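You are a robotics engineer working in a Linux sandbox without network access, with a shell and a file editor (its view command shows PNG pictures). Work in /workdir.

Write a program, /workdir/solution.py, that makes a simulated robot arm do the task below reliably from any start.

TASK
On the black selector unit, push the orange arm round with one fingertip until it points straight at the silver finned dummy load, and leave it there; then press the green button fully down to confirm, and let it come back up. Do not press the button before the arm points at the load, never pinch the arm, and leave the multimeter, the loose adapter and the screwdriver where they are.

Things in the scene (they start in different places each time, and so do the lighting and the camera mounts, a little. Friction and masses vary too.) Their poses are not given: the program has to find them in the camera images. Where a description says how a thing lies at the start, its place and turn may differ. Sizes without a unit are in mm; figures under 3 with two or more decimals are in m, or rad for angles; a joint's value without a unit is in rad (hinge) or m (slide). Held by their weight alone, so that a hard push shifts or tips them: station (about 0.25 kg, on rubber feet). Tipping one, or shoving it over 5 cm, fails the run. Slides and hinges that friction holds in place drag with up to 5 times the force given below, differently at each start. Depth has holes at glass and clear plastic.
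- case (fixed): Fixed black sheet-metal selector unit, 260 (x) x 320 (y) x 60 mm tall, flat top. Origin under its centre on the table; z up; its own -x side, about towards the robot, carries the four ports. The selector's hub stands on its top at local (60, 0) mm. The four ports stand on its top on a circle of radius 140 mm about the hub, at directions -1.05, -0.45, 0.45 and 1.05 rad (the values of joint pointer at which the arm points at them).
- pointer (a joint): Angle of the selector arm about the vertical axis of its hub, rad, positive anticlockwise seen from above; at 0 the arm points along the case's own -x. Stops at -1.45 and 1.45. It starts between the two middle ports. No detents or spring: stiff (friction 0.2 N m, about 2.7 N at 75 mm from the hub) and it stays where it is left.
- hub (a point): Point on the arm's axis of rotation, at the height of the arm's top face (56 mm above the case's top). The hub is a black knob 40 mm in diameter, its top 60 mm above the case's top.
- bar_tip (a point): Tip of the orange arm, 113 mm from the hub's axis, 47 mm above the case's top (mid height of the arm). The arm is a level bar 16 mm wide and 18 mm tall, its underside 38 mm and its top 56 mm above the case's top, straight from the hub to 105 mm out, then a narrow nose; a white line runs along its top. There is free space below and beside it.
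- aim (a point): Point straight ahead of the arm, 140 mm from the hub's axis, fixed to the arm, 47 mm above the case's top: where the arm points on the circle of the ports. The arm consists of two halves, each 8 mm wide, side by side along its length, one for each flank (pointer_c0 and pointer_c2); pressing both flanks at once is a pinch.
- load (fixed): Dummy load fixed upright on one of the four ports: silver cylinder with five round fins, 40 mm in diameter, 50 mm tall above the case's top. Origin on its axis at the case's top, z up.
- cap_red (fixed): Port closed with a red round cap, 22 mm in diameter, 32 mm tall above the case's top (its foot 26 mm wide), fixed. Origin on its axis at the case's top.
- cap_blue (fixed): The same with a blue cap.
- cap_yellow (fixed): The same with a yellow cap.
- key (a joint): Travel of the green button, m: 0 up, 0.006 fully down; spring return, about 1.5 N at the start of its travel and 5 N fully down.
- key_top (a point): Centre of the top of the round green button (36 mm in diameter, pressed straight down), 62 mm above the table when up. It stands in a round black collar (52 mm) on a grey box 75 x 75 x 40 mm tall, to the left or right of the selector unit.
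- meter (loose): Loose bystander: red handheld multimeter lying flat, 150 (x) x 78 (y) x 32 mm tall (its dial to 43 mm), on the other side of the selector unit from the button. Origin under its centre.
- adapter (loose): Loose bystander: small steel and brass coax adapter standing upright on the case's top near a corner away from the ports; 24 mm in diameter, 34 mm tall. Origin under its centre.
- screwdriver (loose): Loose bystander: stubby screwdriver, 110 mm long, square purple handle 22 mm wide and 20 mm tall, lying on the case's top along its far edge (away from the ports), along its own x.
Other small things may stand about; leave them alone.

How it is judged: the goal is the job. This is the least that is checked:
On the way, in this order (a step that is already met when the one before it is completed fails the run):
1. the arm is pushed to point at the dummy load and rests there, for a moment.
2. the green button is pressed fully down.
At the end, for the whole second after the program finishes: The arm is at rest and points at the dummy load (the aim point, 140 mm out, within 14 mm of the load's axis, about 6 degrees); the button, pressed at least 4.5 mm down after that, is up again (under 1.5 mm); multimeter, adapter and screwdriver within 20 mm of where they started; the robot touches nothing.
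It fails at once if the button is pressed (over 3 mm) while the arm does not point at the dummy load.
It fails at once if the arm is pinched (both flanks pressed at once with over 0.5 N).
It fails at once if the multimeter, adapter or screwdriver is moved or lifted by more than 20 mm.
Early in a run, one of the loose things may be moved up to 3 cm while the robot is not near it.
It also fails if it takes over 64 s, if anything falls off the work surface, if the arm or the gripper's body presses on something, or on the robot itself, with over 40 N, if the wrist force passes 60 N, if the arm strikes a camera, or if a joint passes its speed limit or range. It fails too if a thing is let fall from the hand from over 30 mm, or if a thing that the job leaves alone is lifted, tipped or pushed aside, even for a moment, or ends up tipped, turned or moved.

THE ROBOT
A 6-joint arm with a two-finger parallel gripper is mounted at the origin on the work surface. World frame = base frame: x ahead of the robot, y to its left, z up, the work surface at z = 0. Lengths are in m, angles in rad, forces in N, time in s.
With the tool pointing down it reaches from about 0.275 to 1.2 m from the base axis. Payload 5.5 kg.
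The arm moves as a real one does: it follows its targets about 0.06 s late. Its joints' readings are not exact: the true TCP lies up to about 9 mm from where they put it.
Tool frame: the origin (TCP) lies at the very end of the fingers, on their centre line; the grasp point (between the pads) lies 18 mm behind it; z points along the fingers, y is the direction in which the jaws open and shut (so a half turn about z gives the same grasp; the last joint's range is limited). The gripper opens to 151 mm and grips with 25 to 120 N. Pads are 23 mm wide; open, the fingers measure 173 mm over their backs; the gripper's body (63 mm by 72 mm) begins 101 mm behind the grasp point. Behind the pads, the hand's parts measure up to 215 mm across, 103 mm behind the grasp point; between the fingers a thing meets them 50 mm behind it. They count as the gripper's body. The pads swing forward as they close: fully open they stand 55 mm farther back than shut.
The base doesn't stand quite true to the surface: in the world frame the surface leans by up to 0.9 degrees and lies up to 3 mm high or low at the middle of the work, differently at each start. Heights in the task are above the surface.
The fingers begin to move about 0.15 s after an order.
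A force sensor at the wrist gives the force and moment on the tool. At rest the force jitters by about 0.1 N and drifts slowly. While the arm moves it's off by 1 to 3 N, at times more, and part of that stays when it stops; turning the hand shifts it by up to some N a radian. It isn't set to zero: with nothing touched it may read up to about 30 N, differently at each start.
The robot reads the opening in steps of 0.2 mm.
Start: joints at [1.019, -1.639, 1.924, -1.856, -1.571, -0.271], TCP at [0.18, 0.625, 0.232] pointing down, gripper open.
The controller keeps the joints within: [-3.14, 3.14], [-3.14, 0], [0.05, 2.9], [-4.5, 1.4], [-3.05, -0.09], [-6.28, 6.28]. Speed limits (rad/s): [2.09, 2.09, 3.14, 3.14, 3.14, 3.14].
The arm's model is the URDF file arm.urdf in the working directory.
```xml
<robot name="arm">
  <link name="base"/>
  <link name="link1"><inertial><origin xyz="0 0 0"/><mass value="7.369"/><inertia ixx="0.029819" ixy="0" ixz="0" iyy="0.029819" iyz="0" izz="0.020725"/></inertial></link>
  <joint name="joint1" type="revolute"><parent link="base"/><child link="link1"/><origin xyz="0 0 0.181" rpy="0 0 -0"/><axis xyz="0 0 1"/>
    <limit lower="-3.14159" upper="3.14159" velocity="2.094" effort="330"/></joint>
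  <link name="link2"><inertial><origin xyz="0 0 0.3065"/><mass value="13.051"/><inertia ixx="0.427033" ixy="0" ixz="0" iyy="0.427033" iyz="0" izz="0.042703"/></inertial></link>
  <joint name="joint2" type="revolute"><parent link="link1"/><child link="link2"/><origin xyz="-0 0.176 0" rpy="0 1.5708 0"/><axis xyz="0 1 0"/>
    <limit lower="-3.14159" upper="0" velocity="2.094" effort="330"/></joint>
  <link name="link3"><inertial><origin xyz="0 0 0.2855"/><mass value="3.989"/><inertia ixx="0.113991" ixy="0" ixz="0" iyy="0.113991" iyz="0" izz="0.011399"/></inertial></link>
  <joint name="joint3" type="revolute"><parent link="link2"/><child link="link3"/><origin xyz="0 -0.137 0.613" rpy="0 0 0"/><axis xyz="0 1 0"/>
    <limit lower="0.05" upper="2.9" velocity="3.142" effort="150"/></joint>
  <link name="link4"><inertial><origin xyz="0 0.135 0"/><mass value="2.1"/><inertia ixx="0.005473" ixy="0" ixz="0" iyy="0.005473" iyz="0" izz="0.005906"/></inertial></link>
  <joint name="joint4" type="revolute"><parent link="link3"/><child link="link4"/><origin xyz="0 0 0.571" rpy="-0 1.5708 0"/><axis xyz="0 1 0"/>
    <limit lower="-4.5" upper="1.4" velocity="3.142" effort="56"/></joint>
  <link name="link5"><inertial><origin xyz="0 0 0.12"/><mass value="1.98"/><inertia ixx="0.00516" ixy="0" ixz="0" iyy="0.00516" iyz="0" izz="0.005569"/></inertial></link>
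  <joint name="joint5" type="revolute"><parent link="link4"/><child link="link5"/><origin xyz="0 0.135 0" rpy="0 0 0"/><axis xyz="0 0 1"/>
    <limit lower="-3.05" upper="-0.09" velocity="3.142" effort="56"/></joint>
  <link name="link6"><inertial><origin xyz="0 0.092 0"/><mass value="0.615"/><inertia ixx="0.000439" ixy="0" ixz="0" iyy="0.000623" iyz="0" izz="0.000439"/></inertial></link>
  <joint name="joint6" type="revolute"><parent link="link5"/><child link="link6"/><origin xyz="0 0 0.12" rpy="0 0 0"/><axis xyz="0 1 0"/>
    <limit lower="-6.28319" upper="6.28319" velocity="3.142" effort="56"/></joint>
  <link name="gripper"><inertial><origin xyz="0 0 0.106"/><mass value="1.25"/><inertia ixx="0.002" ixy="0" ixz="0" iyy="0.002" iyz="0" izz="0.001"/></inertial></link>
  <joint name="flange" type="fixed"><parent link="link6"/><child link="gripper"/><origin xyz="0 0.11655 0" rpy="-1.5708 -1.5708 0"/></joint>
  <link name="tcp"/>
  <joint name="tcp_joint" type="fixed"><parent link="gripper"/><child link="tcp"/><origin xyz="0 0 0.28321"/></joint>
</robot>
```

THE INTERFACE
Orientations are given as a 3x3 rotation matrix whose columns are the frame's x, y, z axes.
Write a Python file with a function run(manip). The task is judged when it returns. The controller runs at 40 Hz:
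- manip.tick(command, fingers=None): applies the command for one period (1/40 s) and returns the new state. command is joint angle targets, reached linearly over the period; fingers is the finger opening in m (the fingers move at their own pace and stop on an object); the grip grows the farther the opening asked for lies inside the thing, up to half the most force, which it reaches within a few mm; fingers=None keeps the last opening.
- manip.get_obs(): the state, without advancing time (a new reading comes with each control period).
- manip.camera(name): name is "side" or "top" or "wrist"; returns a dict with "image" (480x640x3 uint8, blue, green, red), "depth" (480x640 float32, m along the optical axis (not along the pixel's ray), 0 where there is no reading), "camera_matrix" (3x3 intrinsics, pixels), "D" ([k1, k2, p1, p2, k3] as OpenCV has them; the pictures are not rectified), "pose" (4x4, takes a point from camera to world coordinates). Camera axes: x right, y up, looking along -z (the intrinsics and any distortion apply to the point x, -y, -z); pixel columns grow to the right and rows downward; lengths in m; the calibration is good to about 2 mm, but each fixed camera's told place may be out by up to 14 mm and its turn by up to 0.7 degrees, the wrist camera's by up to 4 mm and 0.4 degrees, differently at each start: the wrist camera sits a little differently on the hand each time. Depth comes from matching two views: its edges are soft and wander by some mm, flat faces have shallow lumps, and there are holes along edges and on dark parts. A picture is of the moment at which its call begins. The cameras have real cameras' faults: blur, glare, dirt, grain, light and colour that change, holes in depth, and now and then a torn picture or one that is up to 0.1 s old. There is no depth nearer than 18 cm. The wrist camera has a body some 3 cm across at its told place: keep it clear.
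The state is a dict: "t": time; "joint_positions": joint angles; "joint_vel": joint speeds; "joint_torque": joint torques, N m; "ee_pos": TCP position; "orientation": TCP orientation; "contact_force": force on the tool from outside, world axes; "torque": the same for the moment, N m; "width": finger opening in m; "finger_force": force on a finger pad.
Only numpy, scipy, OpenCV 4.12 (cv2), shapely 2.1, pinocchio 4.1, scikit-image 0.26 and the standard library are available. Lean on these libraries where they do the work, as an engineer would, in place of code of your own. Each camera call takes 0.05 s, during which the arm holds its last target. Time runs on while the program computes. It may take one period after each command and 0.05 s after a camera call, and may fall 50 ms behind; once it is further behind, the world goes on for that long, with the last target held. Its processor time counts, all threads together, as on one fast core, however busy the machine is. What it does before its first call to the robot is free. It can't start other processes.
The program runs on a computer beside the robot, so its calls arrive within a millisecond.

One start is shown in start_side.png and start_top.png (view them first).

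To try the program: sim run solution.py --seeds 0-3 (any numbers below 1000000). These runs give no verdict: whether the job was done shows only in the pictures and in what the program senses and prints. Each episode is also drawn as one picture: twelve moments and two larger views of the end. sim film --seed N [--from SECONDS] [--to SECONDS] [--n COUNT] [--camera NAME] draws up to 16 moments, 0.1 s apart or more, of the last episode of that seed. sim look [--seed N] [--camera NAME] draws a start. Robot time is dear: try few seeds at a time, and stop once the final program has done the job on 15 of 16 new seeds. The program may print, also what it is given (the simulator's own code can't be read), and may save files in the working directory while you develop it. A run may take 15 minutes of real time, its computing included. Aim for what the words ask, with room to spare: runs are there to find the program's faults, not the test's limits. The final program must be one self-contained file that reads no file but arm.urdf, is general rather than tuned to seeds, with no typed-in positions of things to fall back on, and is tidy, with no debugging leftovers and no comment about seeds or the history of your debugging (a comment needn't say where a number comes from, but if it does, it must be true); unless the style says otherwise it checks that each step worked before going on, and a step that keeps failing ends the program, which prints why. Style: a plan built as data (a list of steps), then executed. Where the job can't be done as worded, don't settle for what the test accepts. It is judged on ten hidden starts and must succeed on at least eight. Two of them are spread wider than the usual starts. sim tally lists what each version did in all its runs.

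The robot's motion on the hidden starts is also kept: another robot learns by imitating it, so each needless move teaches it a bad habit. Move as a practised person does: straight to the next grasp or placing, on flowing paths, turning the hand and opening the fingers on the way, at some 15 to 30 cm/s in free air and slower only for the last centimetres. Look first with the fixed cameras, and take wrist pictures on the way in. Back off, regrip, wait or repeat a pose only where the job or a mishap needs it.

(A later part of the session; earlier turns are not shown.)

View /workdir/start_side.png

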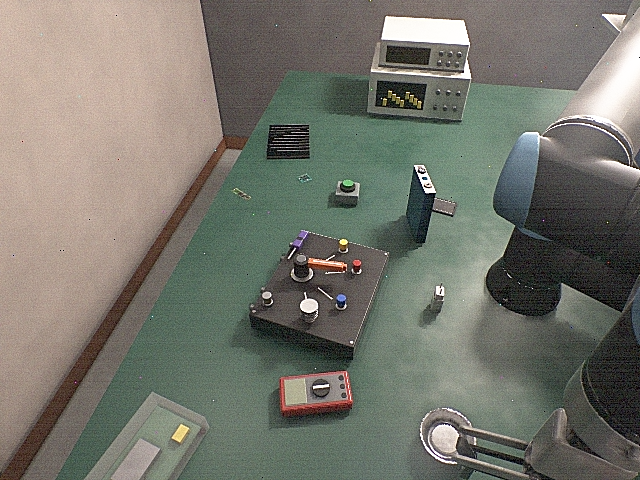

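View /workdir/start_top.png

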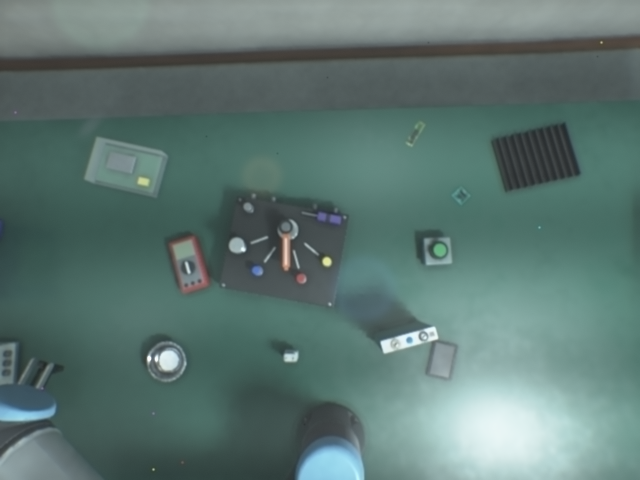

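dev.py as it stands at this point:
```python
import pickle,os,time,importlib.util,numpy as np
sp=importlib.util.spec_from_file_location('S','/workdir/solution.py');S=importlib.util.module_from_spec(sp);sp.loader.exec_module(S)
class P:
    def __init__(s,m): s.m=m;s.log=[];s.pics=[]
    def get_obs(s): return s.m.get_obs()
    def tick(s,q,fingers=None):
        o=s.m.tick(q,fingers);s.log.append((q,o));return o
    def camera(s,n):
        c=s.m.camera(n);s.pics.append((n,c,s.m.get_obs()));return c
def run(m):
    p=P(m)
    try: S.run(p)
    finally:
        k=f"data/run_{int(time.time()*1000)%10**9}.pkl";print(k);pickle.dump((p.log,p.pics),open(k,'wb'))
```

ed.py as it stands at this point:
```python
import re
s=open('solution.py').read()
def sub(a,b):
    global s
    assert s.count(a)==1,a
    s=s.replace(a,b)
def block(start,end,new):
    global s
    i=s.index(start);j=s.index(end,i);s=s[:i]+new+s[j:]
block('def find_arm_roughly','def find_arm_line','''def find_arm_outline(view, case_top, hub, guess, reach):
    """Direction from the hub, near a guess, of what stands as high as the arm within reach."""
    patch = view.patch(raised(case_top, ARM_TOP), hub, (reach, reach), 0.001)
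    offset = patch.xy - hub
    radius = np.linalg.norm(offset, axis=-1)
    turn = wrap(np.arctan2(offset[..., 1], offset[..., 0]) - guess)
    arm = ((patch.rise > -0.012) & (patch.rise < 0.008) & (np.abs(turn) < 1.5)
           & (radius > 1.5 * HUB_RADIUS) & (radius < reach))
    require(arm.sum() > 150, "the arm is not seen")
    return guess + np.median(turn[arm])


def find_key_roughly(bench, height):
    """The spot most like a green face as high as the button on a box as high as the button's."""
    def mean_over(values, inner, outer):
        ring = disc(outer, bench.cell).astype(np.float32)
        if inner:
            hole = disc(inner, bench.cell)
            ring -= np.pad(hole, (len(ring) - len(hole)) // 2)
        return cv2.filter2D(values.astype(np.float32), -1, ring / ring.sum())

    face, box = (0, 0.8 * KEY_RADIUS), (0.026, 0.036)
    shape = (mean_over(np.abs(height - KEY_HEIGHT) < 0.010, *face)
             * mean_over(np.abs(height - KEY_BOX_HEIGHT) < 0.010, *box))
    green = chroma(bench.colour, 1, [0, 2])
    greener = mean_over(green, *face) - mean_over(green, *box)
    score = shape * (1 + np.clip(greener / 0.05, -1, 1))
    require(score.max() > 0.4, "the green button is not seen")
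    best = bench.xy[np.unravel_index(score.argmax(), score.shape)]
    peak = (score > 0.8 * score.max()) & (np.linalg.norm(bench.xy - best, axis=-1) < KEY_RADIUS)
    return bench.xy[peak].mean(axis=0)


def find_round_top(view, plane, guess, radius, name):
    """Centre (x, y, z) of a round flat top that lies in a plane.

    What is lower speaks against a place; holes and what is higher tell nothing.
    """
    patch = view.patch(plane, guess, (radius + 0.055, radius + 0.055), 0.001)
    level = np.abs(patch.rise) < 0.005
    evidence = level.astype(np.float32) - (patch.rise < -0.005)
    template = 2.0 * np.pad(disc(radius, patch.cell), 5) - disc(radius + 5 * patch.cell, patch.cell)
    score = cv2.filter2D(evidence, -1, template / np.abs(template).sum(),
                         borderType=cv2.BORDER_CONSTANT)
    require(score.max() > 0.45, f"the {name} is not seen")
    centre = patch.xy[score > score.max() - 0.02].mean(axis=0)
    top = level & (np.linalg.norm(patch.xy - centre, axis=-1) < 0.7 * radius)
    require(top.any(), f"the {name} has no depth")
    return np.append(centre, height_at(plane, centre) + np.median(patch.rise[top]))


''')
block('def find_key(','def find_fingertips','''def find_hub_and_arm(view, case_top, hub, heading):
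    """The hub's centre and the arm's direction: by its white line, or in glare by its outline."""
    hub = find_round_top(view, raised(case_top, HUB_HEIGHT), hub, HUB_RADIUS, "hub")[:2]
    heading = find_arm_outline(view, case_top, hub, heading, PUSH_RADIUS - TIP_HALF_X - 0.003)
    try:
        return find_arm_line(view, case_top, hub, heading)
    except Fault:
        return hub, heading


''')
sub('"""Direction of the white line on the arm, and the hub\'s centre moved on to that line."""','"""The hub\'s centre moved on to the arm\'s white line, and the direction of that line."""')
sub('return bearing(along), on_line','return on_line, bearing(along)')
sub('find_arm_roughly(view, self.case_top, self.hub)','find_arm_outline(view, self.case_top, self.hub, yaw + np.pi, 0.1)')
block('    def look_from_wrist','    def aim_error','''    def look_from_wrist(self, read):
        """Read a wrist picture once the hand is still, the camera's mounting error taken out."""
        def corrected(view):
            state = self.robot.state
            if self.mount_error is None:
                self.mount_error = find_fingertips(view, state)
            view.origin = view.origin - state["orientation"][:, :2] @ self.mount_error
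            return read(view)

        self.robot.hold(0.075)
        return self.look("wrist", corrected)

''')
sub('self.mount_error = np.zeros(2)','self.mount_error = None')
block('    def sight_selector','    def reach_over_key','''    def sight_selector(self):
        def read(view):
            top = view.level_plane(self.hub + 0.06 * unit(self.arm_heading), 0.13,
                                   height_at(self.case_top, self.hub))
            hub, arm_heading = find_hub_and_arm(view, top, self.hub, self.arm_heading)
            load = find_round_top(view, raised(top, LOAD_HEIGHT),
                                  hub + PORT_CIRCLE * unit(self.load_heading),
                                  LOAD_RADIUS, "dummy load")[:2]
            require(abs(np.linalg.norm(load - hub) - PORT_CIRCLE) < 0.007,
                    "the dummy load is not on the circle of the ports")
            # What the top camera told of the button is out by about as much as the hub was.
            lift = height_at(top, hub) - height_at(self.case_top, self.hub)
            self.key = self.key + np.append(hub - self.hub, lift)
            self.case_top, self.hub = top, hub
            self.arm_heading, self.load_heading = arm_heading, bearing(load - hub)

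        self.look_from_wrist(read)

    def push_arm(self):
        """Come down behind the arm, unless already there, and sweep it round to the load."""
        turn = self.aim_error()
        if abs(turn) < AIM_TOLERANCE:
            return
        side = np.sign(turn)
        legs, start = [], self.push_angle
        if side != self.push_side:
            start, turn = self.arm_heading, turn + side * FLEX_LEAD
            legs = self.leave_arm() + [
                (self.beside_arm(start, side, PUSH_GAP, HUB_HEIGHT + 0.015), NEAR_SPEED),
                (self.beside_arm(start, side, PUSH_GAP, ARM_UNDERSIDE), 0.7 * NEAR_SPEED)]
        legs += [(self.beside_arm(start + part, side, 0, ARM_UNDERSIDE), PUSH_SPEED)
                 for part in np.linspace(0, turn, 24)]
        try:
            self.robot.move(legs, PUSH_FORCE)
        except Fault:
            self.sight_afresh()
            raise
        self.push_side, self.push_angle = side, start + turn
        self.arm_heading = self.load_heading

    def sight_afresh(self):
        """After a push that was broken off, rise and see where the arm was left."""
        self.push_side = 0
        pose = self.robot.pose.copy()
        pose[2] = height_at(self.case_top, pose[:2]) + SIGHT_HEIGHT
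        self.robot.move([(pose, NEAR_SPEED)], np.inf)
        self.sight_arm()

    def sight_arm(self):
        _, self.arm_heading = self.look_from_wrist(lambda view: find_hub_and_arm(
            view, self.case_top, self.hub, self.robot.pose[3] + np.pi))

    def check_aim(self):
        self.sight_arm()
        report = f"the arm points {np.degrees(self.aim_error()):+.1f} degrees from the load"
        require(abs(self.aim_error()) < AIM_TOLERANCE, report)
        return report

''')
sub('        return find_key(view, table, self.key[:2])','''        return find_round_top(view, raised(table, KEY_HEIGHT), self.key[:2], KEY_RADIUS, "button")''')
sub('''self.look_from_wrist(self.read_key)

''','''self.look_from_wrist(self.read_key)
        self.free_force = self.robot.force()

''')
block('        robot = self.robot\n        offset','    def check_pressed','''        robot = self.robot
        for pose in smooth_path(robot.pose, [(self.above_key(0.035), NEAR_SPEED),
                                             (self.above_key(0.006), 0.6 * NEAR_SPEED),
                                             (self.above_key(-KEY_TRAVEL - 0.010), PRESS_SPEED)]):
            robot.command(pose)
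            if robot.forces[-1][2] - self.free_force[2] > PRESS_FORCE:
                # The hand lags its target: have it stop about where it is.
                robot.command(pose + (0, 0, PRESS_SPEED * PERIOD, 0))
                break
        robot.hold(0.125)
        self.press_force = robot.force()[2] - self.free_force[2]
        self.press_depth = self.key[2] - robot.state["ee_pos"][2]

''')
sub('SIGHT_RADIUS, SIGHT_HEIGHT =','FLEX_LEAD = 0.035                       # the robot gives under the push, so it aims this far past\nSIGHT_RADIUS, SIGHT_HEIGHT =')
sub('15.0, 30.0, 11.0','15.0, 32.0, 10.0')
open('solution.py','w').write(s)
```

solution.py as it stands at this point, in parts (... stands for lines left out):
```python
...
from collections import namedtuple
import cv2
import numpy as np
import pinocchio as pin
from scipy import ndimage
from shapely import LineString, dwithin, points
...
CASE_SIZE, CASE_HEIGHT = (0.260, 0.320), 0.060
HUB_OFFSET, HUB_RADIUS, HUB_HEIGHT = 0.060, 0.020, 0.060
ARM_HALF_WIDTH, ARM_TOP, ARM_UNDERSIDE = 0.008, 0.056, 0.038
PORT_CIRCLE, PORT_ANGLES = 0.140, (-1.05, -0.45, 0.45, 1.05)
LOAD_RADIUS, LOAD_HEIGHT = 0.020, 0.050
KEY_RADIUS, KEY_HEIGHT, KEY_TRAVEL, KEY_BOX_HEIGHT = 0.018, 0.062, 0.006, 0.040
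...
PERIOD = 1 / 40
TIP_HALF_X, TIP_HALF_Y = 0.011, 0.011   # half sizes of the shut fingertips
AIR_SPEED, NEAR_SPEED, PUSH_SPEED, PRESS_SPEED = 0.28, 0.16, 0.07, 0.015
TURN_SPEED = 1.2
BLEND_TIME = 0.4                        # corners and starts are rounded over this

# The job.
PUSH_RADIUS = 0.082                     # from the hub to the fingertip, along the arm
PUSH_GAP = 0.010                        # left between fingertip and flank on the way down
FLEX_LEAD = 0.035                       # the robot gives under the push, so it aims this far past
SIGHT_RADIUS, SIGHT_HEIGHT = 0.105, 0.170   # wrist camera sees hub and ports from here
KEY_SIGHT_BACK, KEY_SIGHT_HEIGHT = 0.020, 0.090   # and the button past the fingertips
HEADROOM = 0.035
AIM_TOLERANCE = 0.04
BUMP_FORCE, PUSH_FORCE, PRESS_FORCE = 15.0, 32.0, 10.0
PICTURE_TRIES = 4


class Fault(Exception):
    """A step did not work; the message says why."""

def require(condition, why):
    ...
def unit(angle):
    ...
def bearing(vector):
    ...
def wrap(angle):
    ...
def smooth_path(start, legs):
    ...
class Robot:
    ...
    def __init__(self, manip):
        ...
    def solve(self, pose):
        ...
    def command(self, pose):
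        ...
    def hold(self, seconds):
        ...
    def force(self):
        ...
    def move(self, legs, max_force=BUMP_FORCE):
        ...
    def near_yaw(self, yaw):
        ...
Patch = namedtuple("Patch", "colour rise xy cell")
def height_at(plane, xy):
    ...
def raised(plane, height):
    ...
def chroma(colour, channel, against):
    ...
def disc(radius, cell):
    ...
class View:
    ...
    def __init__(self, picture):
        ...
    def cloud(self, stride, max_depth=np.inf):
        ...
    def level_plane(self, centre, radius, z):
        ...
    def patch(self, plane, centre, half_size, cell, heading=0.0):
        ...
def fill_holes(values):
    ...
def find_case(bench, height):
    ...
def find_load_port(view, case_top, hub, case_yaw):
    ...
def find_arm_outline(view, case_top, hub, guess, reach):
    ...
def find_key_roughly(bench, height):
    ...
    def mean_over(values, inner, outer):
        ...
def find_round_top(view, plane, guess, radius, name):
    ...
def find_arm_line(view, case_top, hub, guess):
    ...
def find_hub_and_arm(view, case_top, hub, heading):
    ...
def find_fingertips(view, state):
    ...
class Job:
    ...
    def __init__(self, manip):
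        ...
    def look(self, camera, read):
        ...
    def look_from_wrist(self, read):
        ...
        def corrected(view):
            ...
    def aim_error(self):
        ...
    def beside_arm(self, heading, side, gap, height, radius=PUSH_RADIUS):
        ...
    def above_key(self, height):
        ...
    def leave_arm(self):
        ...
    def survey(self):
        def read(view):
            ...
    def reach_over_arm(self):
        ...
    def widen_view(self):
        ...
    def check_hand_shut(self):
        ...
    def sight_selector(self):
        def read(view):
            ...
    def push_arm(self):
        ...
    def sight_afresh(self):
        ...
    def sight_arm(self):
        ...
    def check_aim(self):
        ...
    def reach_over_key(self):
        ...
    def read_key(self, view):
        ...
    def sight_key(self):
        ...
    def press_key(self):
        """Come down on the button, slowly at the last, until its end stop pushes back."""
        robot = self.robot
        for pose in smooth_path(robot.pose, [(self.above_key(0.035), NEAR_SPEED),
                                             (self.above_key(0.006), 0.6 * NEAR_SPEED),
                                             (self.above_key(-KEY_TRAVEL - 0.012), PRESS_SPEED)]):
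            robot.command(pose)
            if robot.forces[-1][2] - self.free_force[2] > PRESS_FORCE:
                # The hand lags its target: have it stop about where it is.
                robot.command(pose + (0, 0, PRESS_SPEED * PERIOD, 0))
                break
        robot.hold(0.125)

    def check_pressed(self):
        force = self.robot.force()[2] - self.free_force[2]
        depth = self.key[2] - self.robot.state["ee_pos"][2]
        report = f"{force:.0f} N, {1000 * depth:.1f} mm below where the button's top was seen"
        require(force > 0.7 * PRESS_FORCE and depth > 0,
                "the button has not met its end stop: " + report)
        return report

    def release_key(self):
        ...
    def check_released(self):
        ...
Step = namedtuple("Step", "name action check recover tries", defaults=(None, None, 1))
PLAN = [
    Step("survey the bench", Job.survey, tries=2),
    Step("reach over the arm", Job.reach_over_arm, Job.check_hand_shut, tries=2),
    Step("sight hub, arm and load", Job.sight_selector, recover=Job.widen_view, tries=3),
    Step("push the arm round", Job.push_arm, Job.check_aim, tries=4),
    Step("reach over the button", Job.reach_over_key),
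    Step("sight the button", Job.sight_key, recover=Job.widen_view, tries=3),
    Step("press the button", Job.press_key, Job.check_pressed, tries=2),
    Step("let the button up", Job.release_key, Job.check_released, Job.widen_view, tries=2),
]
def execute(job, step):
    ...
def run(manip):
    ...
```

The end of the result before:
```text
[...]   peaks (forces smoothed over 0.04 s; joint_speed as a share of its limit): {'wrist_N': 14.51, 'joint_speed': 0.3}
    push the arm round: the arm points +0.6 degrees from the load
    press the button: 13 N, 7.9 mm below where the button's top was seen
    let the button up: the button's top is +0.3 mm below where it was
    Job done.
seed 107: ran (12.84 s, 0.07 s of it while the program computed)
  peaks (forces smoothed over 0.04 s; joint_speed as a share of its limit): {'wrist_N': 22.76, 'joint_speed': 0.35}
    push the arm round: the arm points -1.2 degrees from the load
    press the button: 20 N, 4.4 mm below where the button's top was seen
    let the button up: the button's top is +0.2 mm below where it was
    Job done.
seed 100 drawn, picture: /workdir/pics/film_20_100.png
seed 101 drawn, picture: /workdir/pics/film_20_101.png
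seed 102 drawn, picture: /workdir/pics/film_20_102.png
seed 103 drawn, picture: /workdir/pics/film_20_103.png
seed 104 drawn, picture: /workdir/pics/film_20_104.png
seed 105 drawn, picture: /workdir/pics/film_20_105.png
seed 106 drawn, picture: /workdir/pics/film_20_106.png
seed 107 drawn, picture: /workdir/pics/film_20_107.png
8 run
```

```bash
cd /workdir; sim run solution.py --seeds 108-115 | grep -v ': done\|printed\|drawn'; python3 -c "
import glob,cv2,numpy as np
I=[cv2.imread(glob.glob(f'pics/film_*_{s}.png')[0]) for s in range(100,116)]
T=[np.vstack([cv2.resize(i[675+70:675+330,600+130:600+480],(480,356),interpolation=cv2.INTER_CUBIC),np.hstack([cv2.resize(i[60:190,90:230],(240,223)),cv2.resize(i[510:640,990:1130],(240,223))])]) for i in I]
for n in (0,1): cv2.imwrite(f'm{n}.png',np.vstack([np.hstack(T[8*n+k:8*n+k+4]) for k in (0,4)]))"; sim tally
```

View /workdir/m0.png

View /workdir/m1.png

```text
seed 108: ran (12.5 s)
  peaks (forces smoothed over 0.04 s; joint_speed as a share of its limit): {'wrist_N': 15.13, 'joint_speed': 0.36}
    push the arm round: the arm points -0.1 degrees from the load
    press the button: 14 N, 5.2 mm below where the button's top was seen
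    let the button up: the button's top is +0.2 mm below where it was
    Job done.
seed 109: ran (11.72 s)
  peaks (forces smoothed over 0.04 s; joint_speed as a share of its limit): {'wrist_N': 20.67, 'joint_speed': 0.34}
    push the arm round: the arm points -0.3 degrees from the load
    press the button: 18 N, 6.2 mm below where the button's top was seen
    let the button up: the button's top is +0.2 mm below where it was
    Job done.
seed 110: ran (12.22 s)
  peaks (forces smoothed over 0.04 s; joint_speed as a share of its limit): {'wrist_N': 16.89, 'joint_speed': 0.3}
    push the arm round: the arm points +0.8 degrees from the load
    press the button: 14 N, 8.9 mm below where the button's top was seen
    let the button up: the button's top is +0.4 mm below where it was
    Job done.
seed 111: ran (12.75 s)
  peaks (forces smoothed over 0.04 s; joint_speed as a share of its limit): {'wrist_N': 18.45, 'joint_speed': 0.3}
    push the arm round: the arm points -0.5 degrees from the load
    press the button: 14 N, 7.1 mm below where the button's top was seen
    let the button up: the button's top is +0.1 mm below where it was
    Job done.
seed 112: ran (12.07 s)
  peaks (forces smoothed over 0.04 s; joint_speed as a share of its limit): {'wrist_N': 20.54, 'joint_speed': 0.3}
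    push the arm round: the arm points +0.4 degrees from the load
    press the button: 18 N, 8.0 mm below where the button's top was seen
    let the button up: the button's top is +0.3 mm below where it was
    Job done.
seed 113: ran (13.27 s, 0.38 s of it while the program computed)
  peaks (forces smoothed over 0.04 s; joint_speed as a share of its limit): {'wrist_N': 16.38, 'joint_speed': 0.36}
    push the arm round: the arm points -0.2 degrees from the load
    press the button: 14 N, 7.4 mm below where the button's top was seen
    let the button up: the button's top is +0.5 mm below where it was
    Job done.
seed 114: ran (12.74 s, 0.44 s of it while the program computed)
  peaks (forces smoothed over 0.04 s; joint_speed as a share of its limit): {'wrist_N': 15.64, 'joint_speed': 0.32}
    push the arm round: the arm points +0.9 degrees from the load
    press the button: 14 N, 4.6 mm below where the button's top was seen
    let the button up: the button's top is +0.1 mm below where it was
    Job done.
seed 115: ran (12.02 s, 0.47 s of it while the program computed)
  peaks (forces smoothed over 0.04 s; joint_speed as a share of its limit): {'wrist_N': 18.49, 'joint_speed': 0.32}
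    push the arm round: the arm points +2.3 degrees from the load
    press the button: 14 N, 1.7 mm below where the button's top was seen
    let the button up: the button's top is +0.3 mm below where it was
    Job done.
8 run
version 1, grab.py: 1 runs, on seeds 0; peak wrist force 0 N, highest fall 0 mm, largest shift of a thing to be left alone 0 mm
version 2, explore.py: 1 runs, on seeds 1; peak wrist force 1 N, highest fall 0 mm, largest shift of a thing to be left alone 0 mm
version 3, dev.py: 3 runs, on seeds 0-2; peak wrist force 29 N, highest fall 0 mm, largest shift of a thing to be left alone 0 mm
version 4, dev2.py: 6 runs, on seeds 3-8; peak wrist force 21 N, highest fall 0 mm, largest shift of a thing to be left alone 0 mm
version 5, dev3.py: 1 runs, on seeds 9; peak wrist force 22 N, highest fall 0 mm, largest shift of a thing to be left alone 0 mm
version 6, solution.py as it stands: 16 runs, on seeds 100-115; peak wrist force 23 N, highest fall 0 mm, largest shift of a thing to be left alone 0 mm
```

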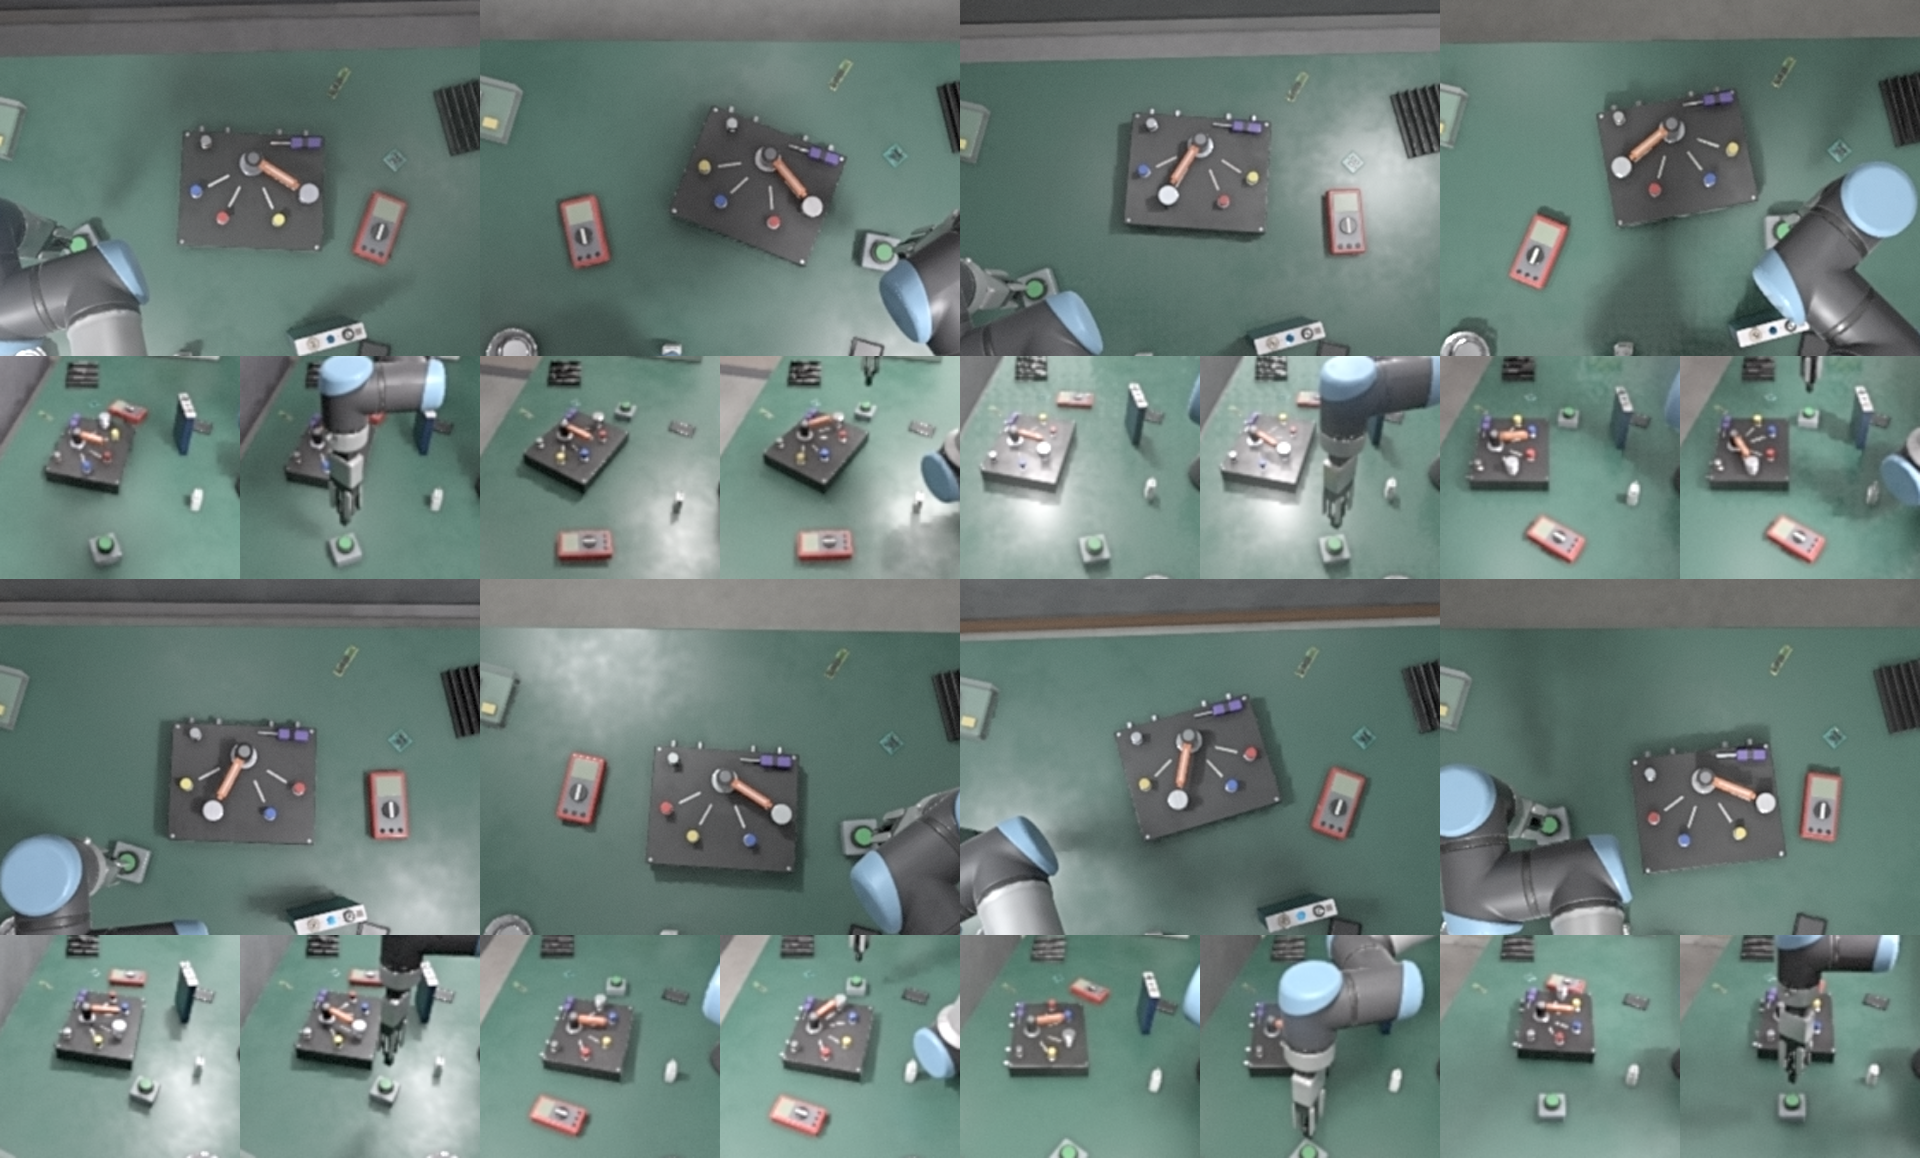

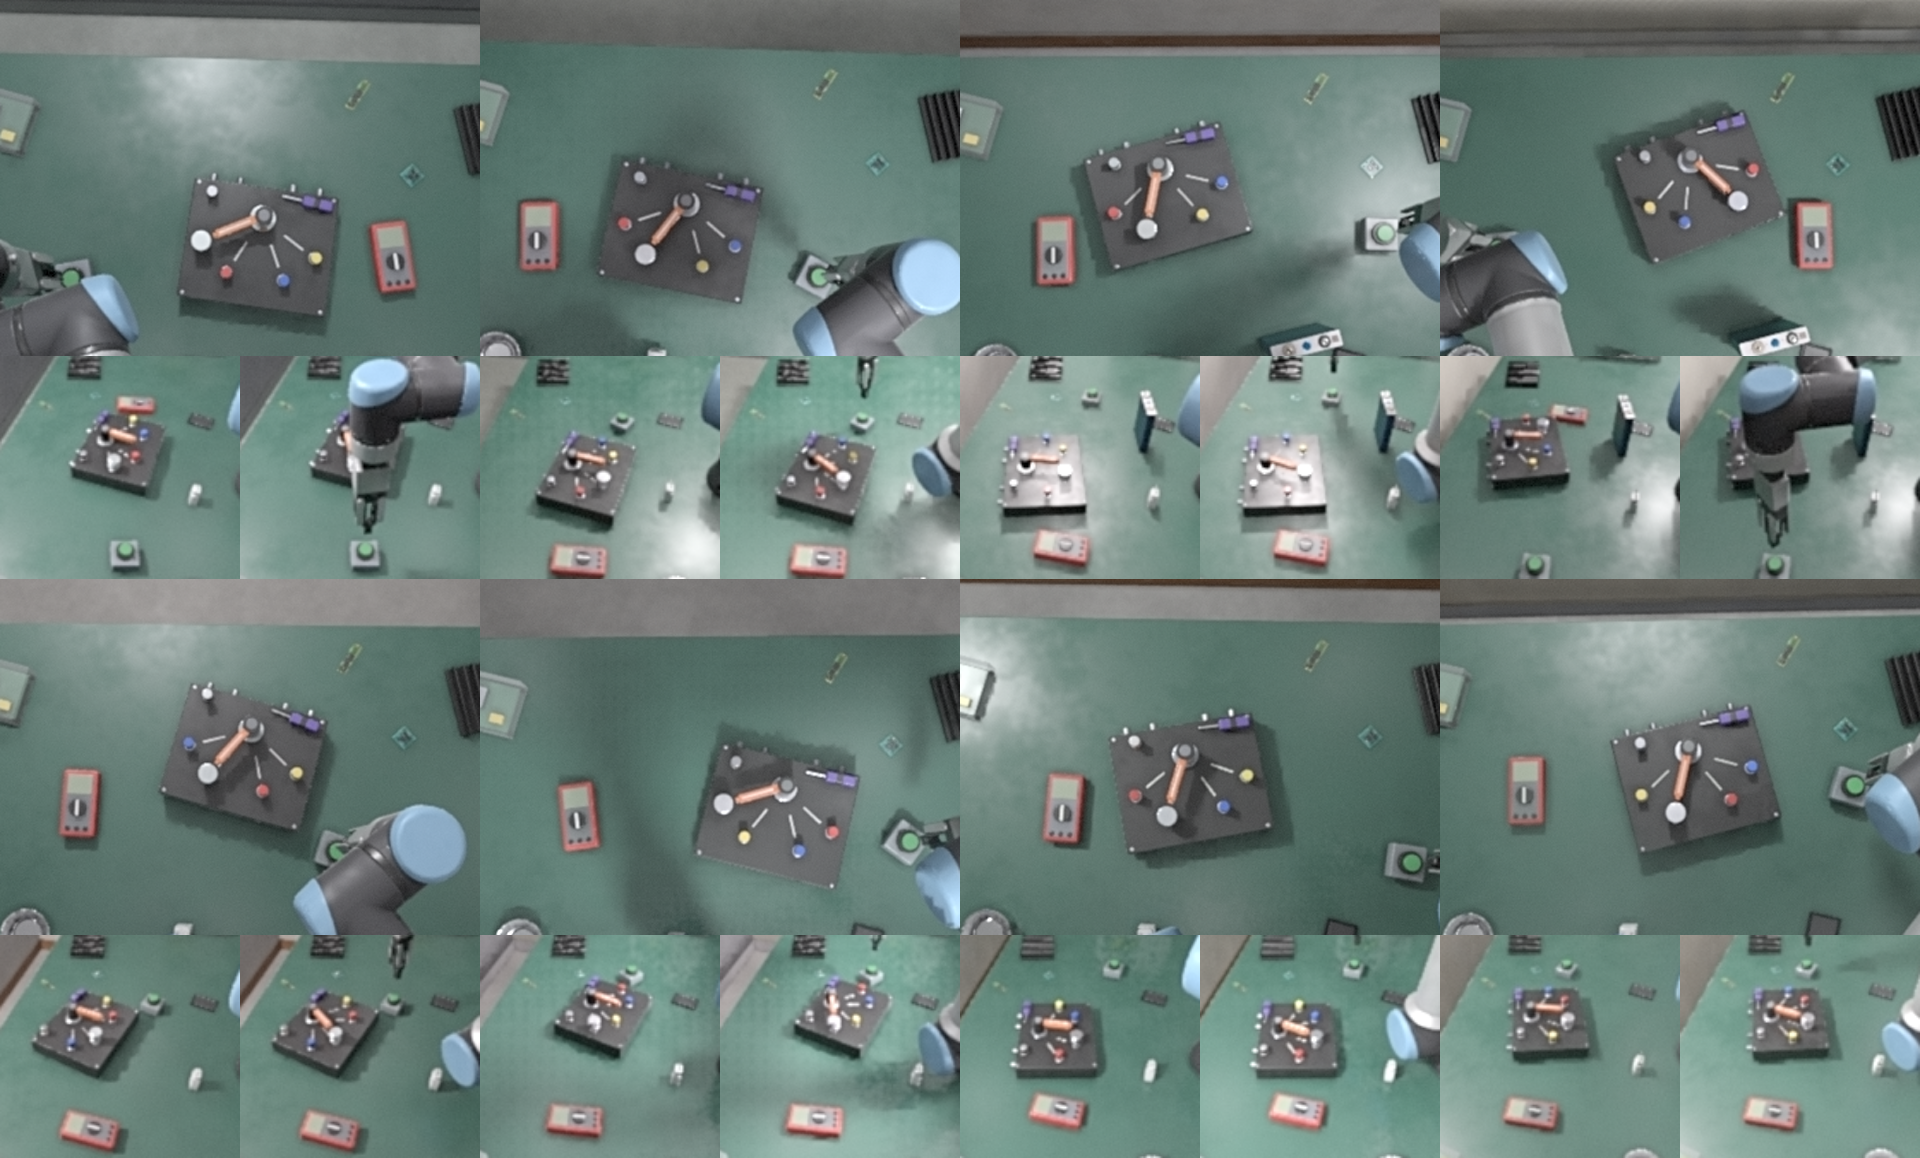

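```bash
cd /workdir; sim run dev.py --seeds 115 | grep 'press\|arm points'; cat > d.py <<'E'
import pickle,glob,numpy as np
np.set_printoptions(precision=1,suppress=True,linewidth=220)
for f in sorted(glob.glob('data/run_*'))[-7:]:
    log,_=pickle.load(open(f,'rb'))
    z=np.array([o['ee_pos'][2] for q,o in log])*1000;F=np.array([o['contact_force'][2] for q,o in log]);F-=F[0]
    i=z.argmin();s=np.s_[i-32:i+1:2];print(f,'\n',z[s]-z[i],'\n',F[s])
E
python3 d.py
```

```text
    push the arm round: failed, the arm points +2.9 degrees from the load
    push the arm round: the arm points -0.8 degrees from the load
    press the button: 13 N, 1.5 mm below where the button's top was seen
data/run_216814014.pkl 
 [11.4 10.7  9.9  9.2  8.5  7.7  7.   6.2  5.5  4.8  4.1  3.4  2.6  1.9  1.2  0.4  0. ] 
 [-0.7 -0.6 -0.2 -0.3 -0.5 -0.6 -0.7  0.9  1.5  2.   2.6  2.8  3.2  3.6  4.2  4.2 18.7]
data/run_216814619.pkl 
 [21.7 17.4 13.7 10.9  9.   7.8  7.   6.3  5.6  4.9  4.2  3.4  2.7  2.   1.3  0.5  0. ] 
 [ 1.1 -0.3 -0.1 -0.3 -0.  -0.6 -0.1  1.2  1.7  2.7  3.1  3.4  3.5  3.9  4.6  4.8 16.7]
data/run_216814714.pkl 
 [11.4 10.6  9.9  9.2  8.4  7.7  6.9  6.2  5.5  4.8  4.   3.3  2.6  1.8  1.1  0.4  0. ] 
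 [ 0.5  0.5  0.7  0.2  0.5  0.7  0.6  1.9  2.3  2.3  3.   3.6  3.8  4.   4.6  7.7 23. ]
data/run_216815176.pkl 
 [13.1 11.1  9.8  9.   8.3  7.6  6.9  6.2  5.4  4.7  4.   3.3  2.5  1.8  1.1  0.3  0. ] 
 [-0.1 -0.3  0.4  0.2  0.4  0.   0.4  2.   2.   2.4  3.1  3.4  3.7  4.   4.1  8.3 22.9]
data/run_216849152.pkl 
 [11.5 10.7 10.   9.3  8.6  7.8  7.1  6.3  5.6  4.9  4.2  3.5  2.7  2.   1.3  0.5  0. ] 
 [-0.3 -0.6 -0.2 -0.4 -0.2 -0.4 -0.   1.2  1.9  2.5  2.8  2.9  3.3  4.2  3.8  4.5 17.3]
data/run_216852045.pkl 
 [11.3 10.6  9.9  9.2  8.4  7.7  6.9  6.2  5.5  4.8  4.   3.3  2.6  1.8  1.1  0.4  0. ] 
 [ 0.   0.2 -0.   0.2  0.1 -0.1 -0.1  1.7  2.   2.3  2.4  3.1  3.1  4.1  4.5  5.8 20.8]
data/run_217316082.pkl 
 [33.2 27.8 22.9 18.2 14.1 10.6  8.1  6.5  5.5  4.7  4.   3.3  2.6  1.9  1.2  0.4  0. ] 
 [-1.5 -1.1  0.1  0.2  0.6  0.  -0.4  0.2  1.2  2.2  2.6  2.7  3.2  3.8  4.2  4.9 19.3]
```

```bash
cd /workdir; cat > ed3.py <<'E'
exec(open('ed.py').read().split("block('def find_arm_roughly'")[0])
sub('FLEX_LEAD = 0.035','FLEX_LEAD = 0.022')
sub('AIM_TOLERANCE = 0.04\n','AIM_TOLERANCE = 0.045\nHEIGHT_DOUBT = 0.008                    # allowance for error in a height that was seen\n')
sub('self.above_key(0.006), 0.6','self.above_key(HEIGHT_DOUBT), 0.6')
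sub('''        for pose in smooth_path(robot.pose, [(self.above_key(0.035), NEAR_SPEED),
                                             (self.above_key(HEIGHT_DOUBT), 0.6 * NEAR_SPEED),
                                             (self.above_key(-KEY_TRAVEL - 0.012), PRESS_SPEED)]):
''','''        legs = [(self.above_key(0.035), NEAR_SPEED),
                (self.above_key(HEIGHT_DOUBT), 0.6 * NEAR_SPEED),
                (self.above_key(-KEY_TRAVEL - 1.5 * HEIGHT_DOUBT), PRESS_SPEED)]
        for pose in smooth_path(robot.pose, legs):
''')
sub('and depth > 0,','and depth > KEY_TRAVEL - HEIGHT_DOUBT,')
open('solution.py','w').write(s)
E
python3 ed3.py; sim run solution.py --seeds 200-207 | grep -v ': done\|printed\|drawn'
```

```text
seed 200: ran (12.67 s)
  peaks (forces smoothed over 0.04 s; joint_speed as a share of its limit): {'wrist_N': 13.72, 'joint_speed': 0.33}
    push the arm round: the arm points -0.5 degrees from the load
    press the button: 11 N, 5.4 mm below where the button's top was seen
    let the button up: the button's top is +0.4 mm below where it was
    Job done.
seed 201: ran (12.83 s, 0.21 s of it while the program computed)
  peaks (forces smoothed over 0.04 s; joint_speed as a share of its limit): {'wrist_N': 16.86, 'joint_speed': 0.33}
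    push the arm round: the arm points -2.0 degrees from the load
    press the button: 13 N, 5.8 mm below where the button's top was seen
    let the button up: the button's top is +0.1 mm below where it was
    Job done.
seed 202: ran (13.97 s, 0.74 s of it while the program computed)
  peaks (forces smoothed over 0.04 s; joint_speed as a share of its limit): {'wrist_N': 21.93, 'joint_speed': 0.31}
    push the arm round: the arm points -1.3 degrees from the load
    press the button: 18 N, 5.7 mm below where the button's top was seen
    let the button up: the button's top is +0.3 mm below where it was
    Job done.
seed 203: ran (12.28 s, 0.48 s of it while the program computed)
  peaks (forces smoothed over 0.04 s; joint_speed as a share of its limit): {'wrist_N': 16.09, 'joint_speed': 0.3}
    push the arm round: the arm points +0.1 degrees from the load
    press the button: 13 N, 3.6 mm below where the button's top was seen
    let the button up: the button's top is +0.5 mm below where it was
    Job done.
seed 204: ran (13.52 s)
  peaks (forces smoothed over 0.04 s; joint_speed as a share of its limit): {'wrist_N': 22.92, 'joint_speed': 0.3}
    push the arm round: the arm points -1.4 degrees from the load
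    press the button: 19 N, 7.5 mm below where the button's top was seen
    let the button up: the button's top is +0.2 mm below where it was
    Job done.
seed 205: ran (11.63 s, 0.26 s of it while the program computed)
  peaks (forces smoothed over 0.04 s; joint_speed as a share of its limit): {'wrist_N': 21.72, 'joint_speed': 0.3}
    push the arm round: the arm points +0.6 degrees from the load
    press the button: 20 N, 7.7 mm below where the button's top was seen
    let the button up: the button's top is +0.2 mm below where it was
    Job done.
seed 206: ran (12.77 s)
  peaks (forces smoothed over 0.04 s; joint_speed as a share of its limit): {'wrist_N': 17.96, 'joint_speed': 0.3}
    push the arm round: the arm points -0.7 degrees from the load
    press the button: 16 N, 4.6 mm below where the button's top was seen
    let the button up: the button's top is +0.1 mm below where it was
    Job done.
seed 207: ran (13.67 s)
  peaks (forces smoothed over 0.04 s; joint_speed as a share of its limit): {'wrist_N': 17.01, 'joint_speed': 0.33}
    push the arm round: the arm points -1.9 degrees from the load
    press the button: 14 N, 6.9 mm below where the button's top was seen
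    let the button up: the button's top is +0.4 mm below where it was
    Job done.
8 run
```

```bash
cd /workdir; sim run solution.py --seeds 208-215 | grep -v ': done\|printed\|drawn'; python3 -c "
import glob,cv2,numpy as np
I=[cv2.imread(glob.glob(f'pics/film_*_{s}.png')[0]) for s in range(200,216)]
T=[cv2.resize(i[675+70:675+330,600+130:600+480],(480,356),interpolation=cv2.INTER_CUBIC) for i in I]
cv2.imwrite('m.png',np.vstack([np.hstack(T[k:k+4]) for k in (0,4,8,12)]))"; sim tally | tail -2; mkdir -p dev; mv a.py an.py b.py c.py d.py dev*.py ed*.py explore.py grab.py off.py vis.py data m0.png m1.png m2.png dev/; ls
```

View /workdir/m.png

```text
seed 208: ran (11.75 s)
  peaks (forces smoothed over 0.04 s; joint_speed as a share of its limit): {'wrist_N': 21.11, 'joint_speed': 0.3}
    push the arm round: the arm points +1.4 degrees from the load
    press the button: 17 N, 10.8 mm below where the button's top was seen
    let the button up: the button's top is +0.3 mm below where it was
    Job done.
seed 209: ran (13.47 s)
  peaks (forces smoothed over 0.04 s; joint_speed as a share of its limit): {'wrist_N': 17.27, 'joint_speed': 0.3}
    push the arm round: the arm points -1.1 degrees from the load
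    press the button: 15 N, 9.3 mm below where the button's top was seen
    let the button up: the button's top is +0.5 mm below where it was
    Job done.
seed 210: ran (12.12 s)
  peaks (forces smoothed over 0.04 s; joint_speed as a share of its limit): {'wrist_N': 18.36, 'joint_speed': 0.3}
    push the arm round: the arm points +1.1 degrees from the load
    press the button: 15 N, 7.4 mm below where the button's top was seen
    let the button up: the button's top is +0.3 mm below where it was
    Job done.
seed 211: ran (13.16 s, 0.26 s of it while the program computed)
  peaks (forces smoothed over 0.04 s; joint_speed as a share of its limit): {'wrist_N': 16.74, 'joint_speed': 0.36}
    push the arm round: the arm points -1.9 degrees from the load
    press the button: 13 N, 5.2 mm below where the button's top was seen
    let the button up: the button's top is +0.5 mm below where it was
    Job done.
seed 212: ran (13.25 s)
  peaks (forces smoothed over 0.04 s; joint_speed as a share of its limit): {'wrist_N': 16.74, 'joint_speed': 0.3}
    push the arm round: the arm points +0.4 degrees from the load
    press the button: 14 N, 7.4 mm below where the button's top was seen
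    let the button up: the button's top is -0.1 mm below where it was
    Job done.
seed 213: ran (13.65 s)
  peaks (forces smoothed over 0.04 s; joint_speed as a share of its limit): {'wrist_N': 16.21, 'joint_speed': 0.3}
    push the arm round: the arm points -0.9 degrees from the load
    press the button: 14 N, 8.1 mm below where the button's top was seen
    let the button up: the button's top is +0.3 mm below where it was
    Job done.
seed 214: ran (11.7 s)
  peaks (forces smoothed over 0.04 s; joint_speed as a share of its limit): {'wrist_N': 20.24, 'joint_speed': 0.33}
    push the arm round: the arm points +1.1 degrees from the load
    press the button: 17 N, 6.5 mm below where the button's top was seen
    let the button up: the button's top is -0.2 mm below where it was
    Job done.
seed 215: ran (12.32 s)
  peaks (forces smoothed over 0.04 s; joint_speed as a share of its limit): {'wrist_N': 16.7, 'joint_speed': 0.3}
    push the arm round: the arm points +0.8 degrees from the load
    press the button: 14 N, 3.7 mm below where the button's top was seen
    let the button up: the button's top is -0.2 mm below where it was
    Job done.
8 run
version 6, solution.py: 16 runs, on seeds 100-115; peak wrist force 23 N, highest fall 0 mm, largest shift of a thing to be left alone 0 mm
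version 7, solution.py as it stands: 16 runs, on seeds 200-215; peak wrist force 23 N, highest fall 0 mm, largest shift of a thing to be left alone 0 mm
arm.urdf
dev
m.png
pics
solution.py
start_side.png
start_top.png
```

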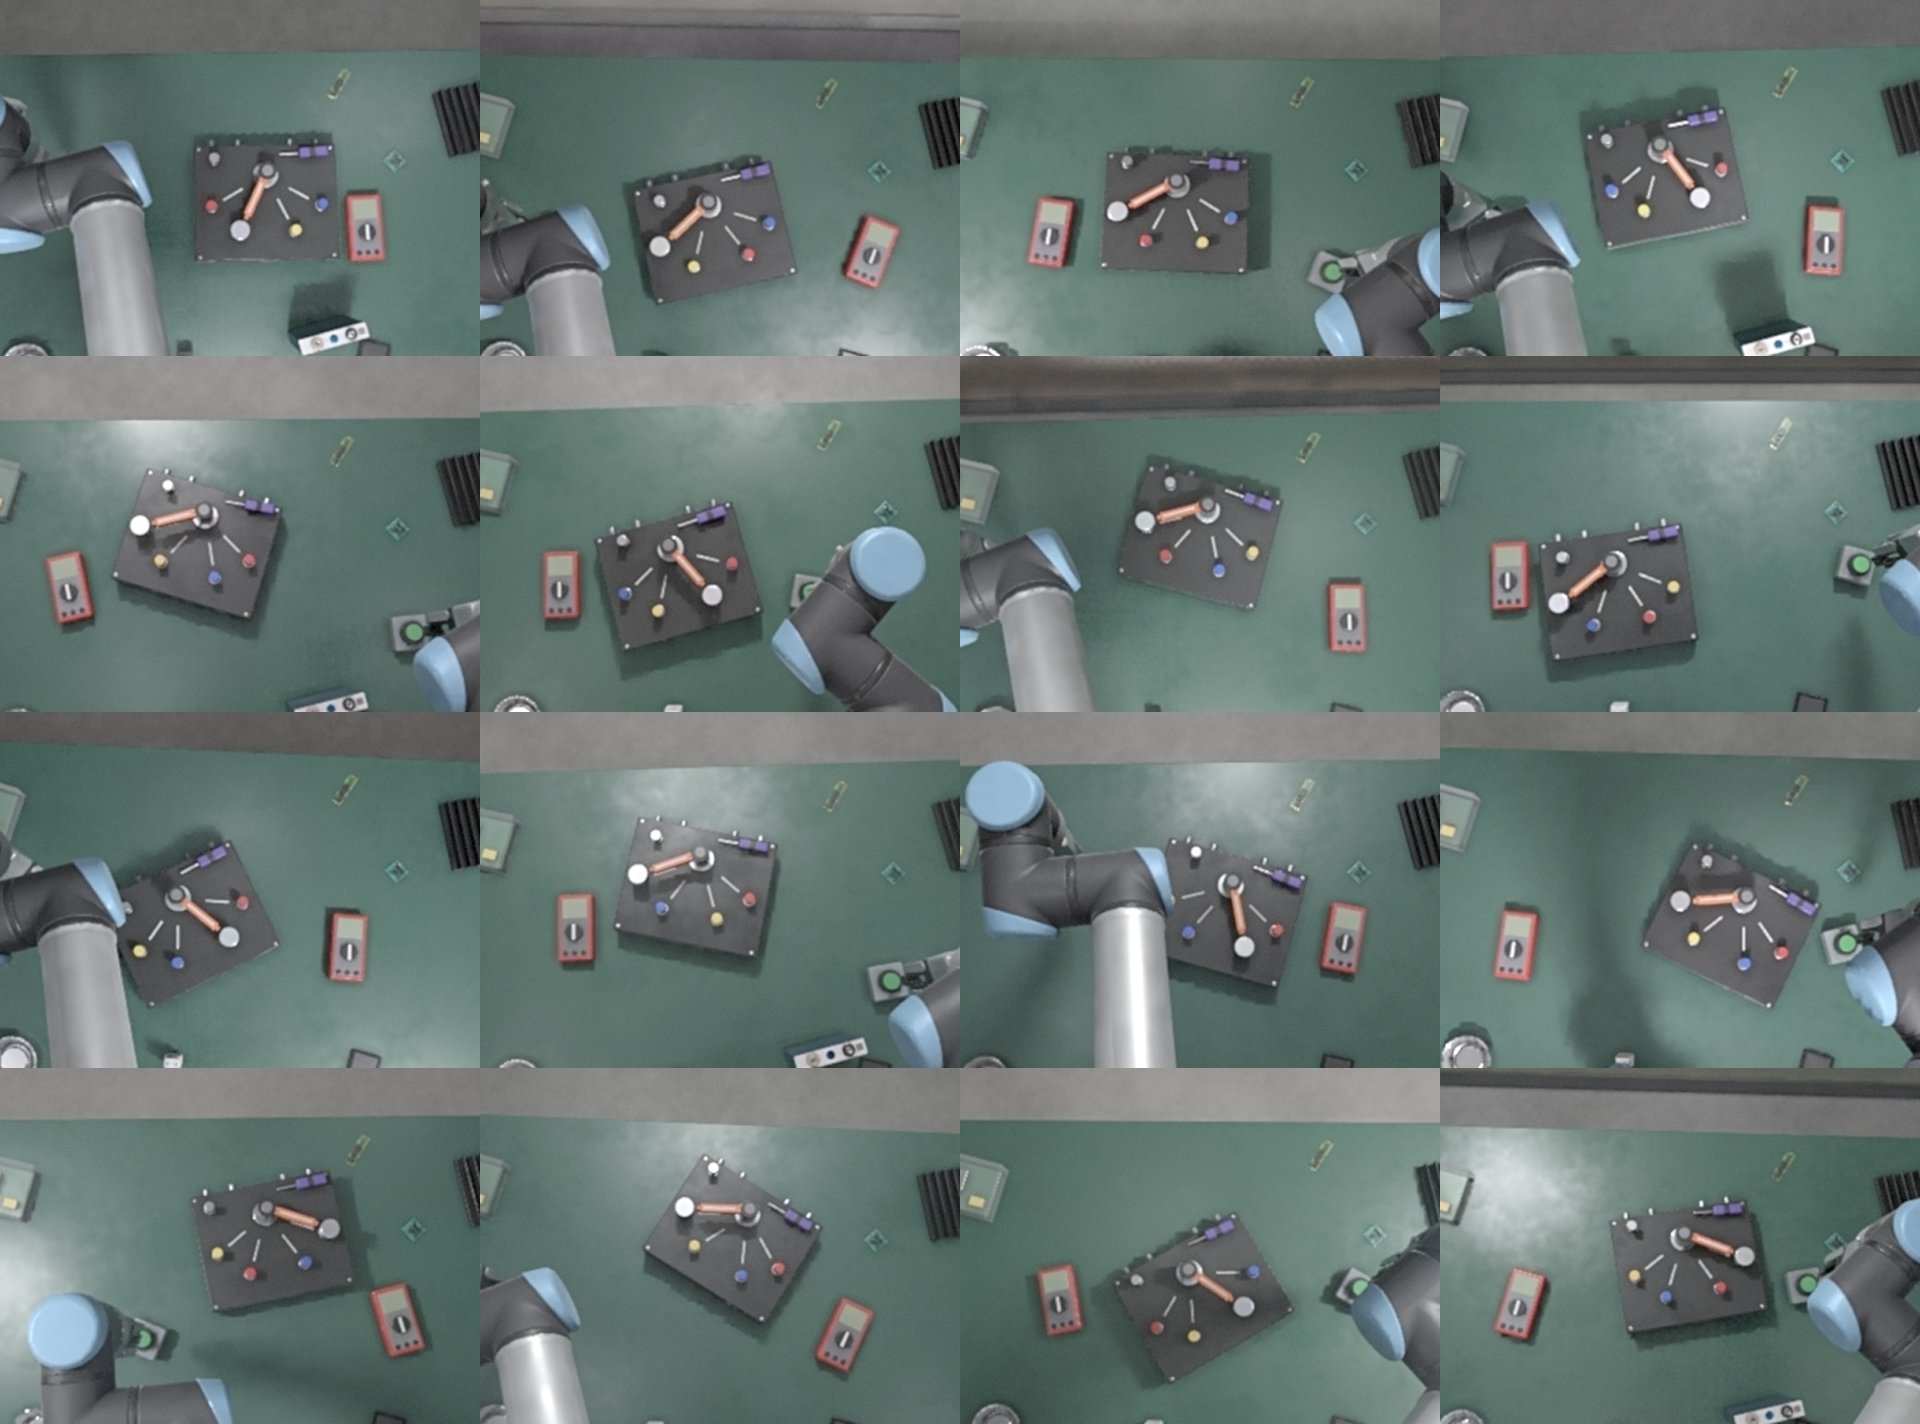

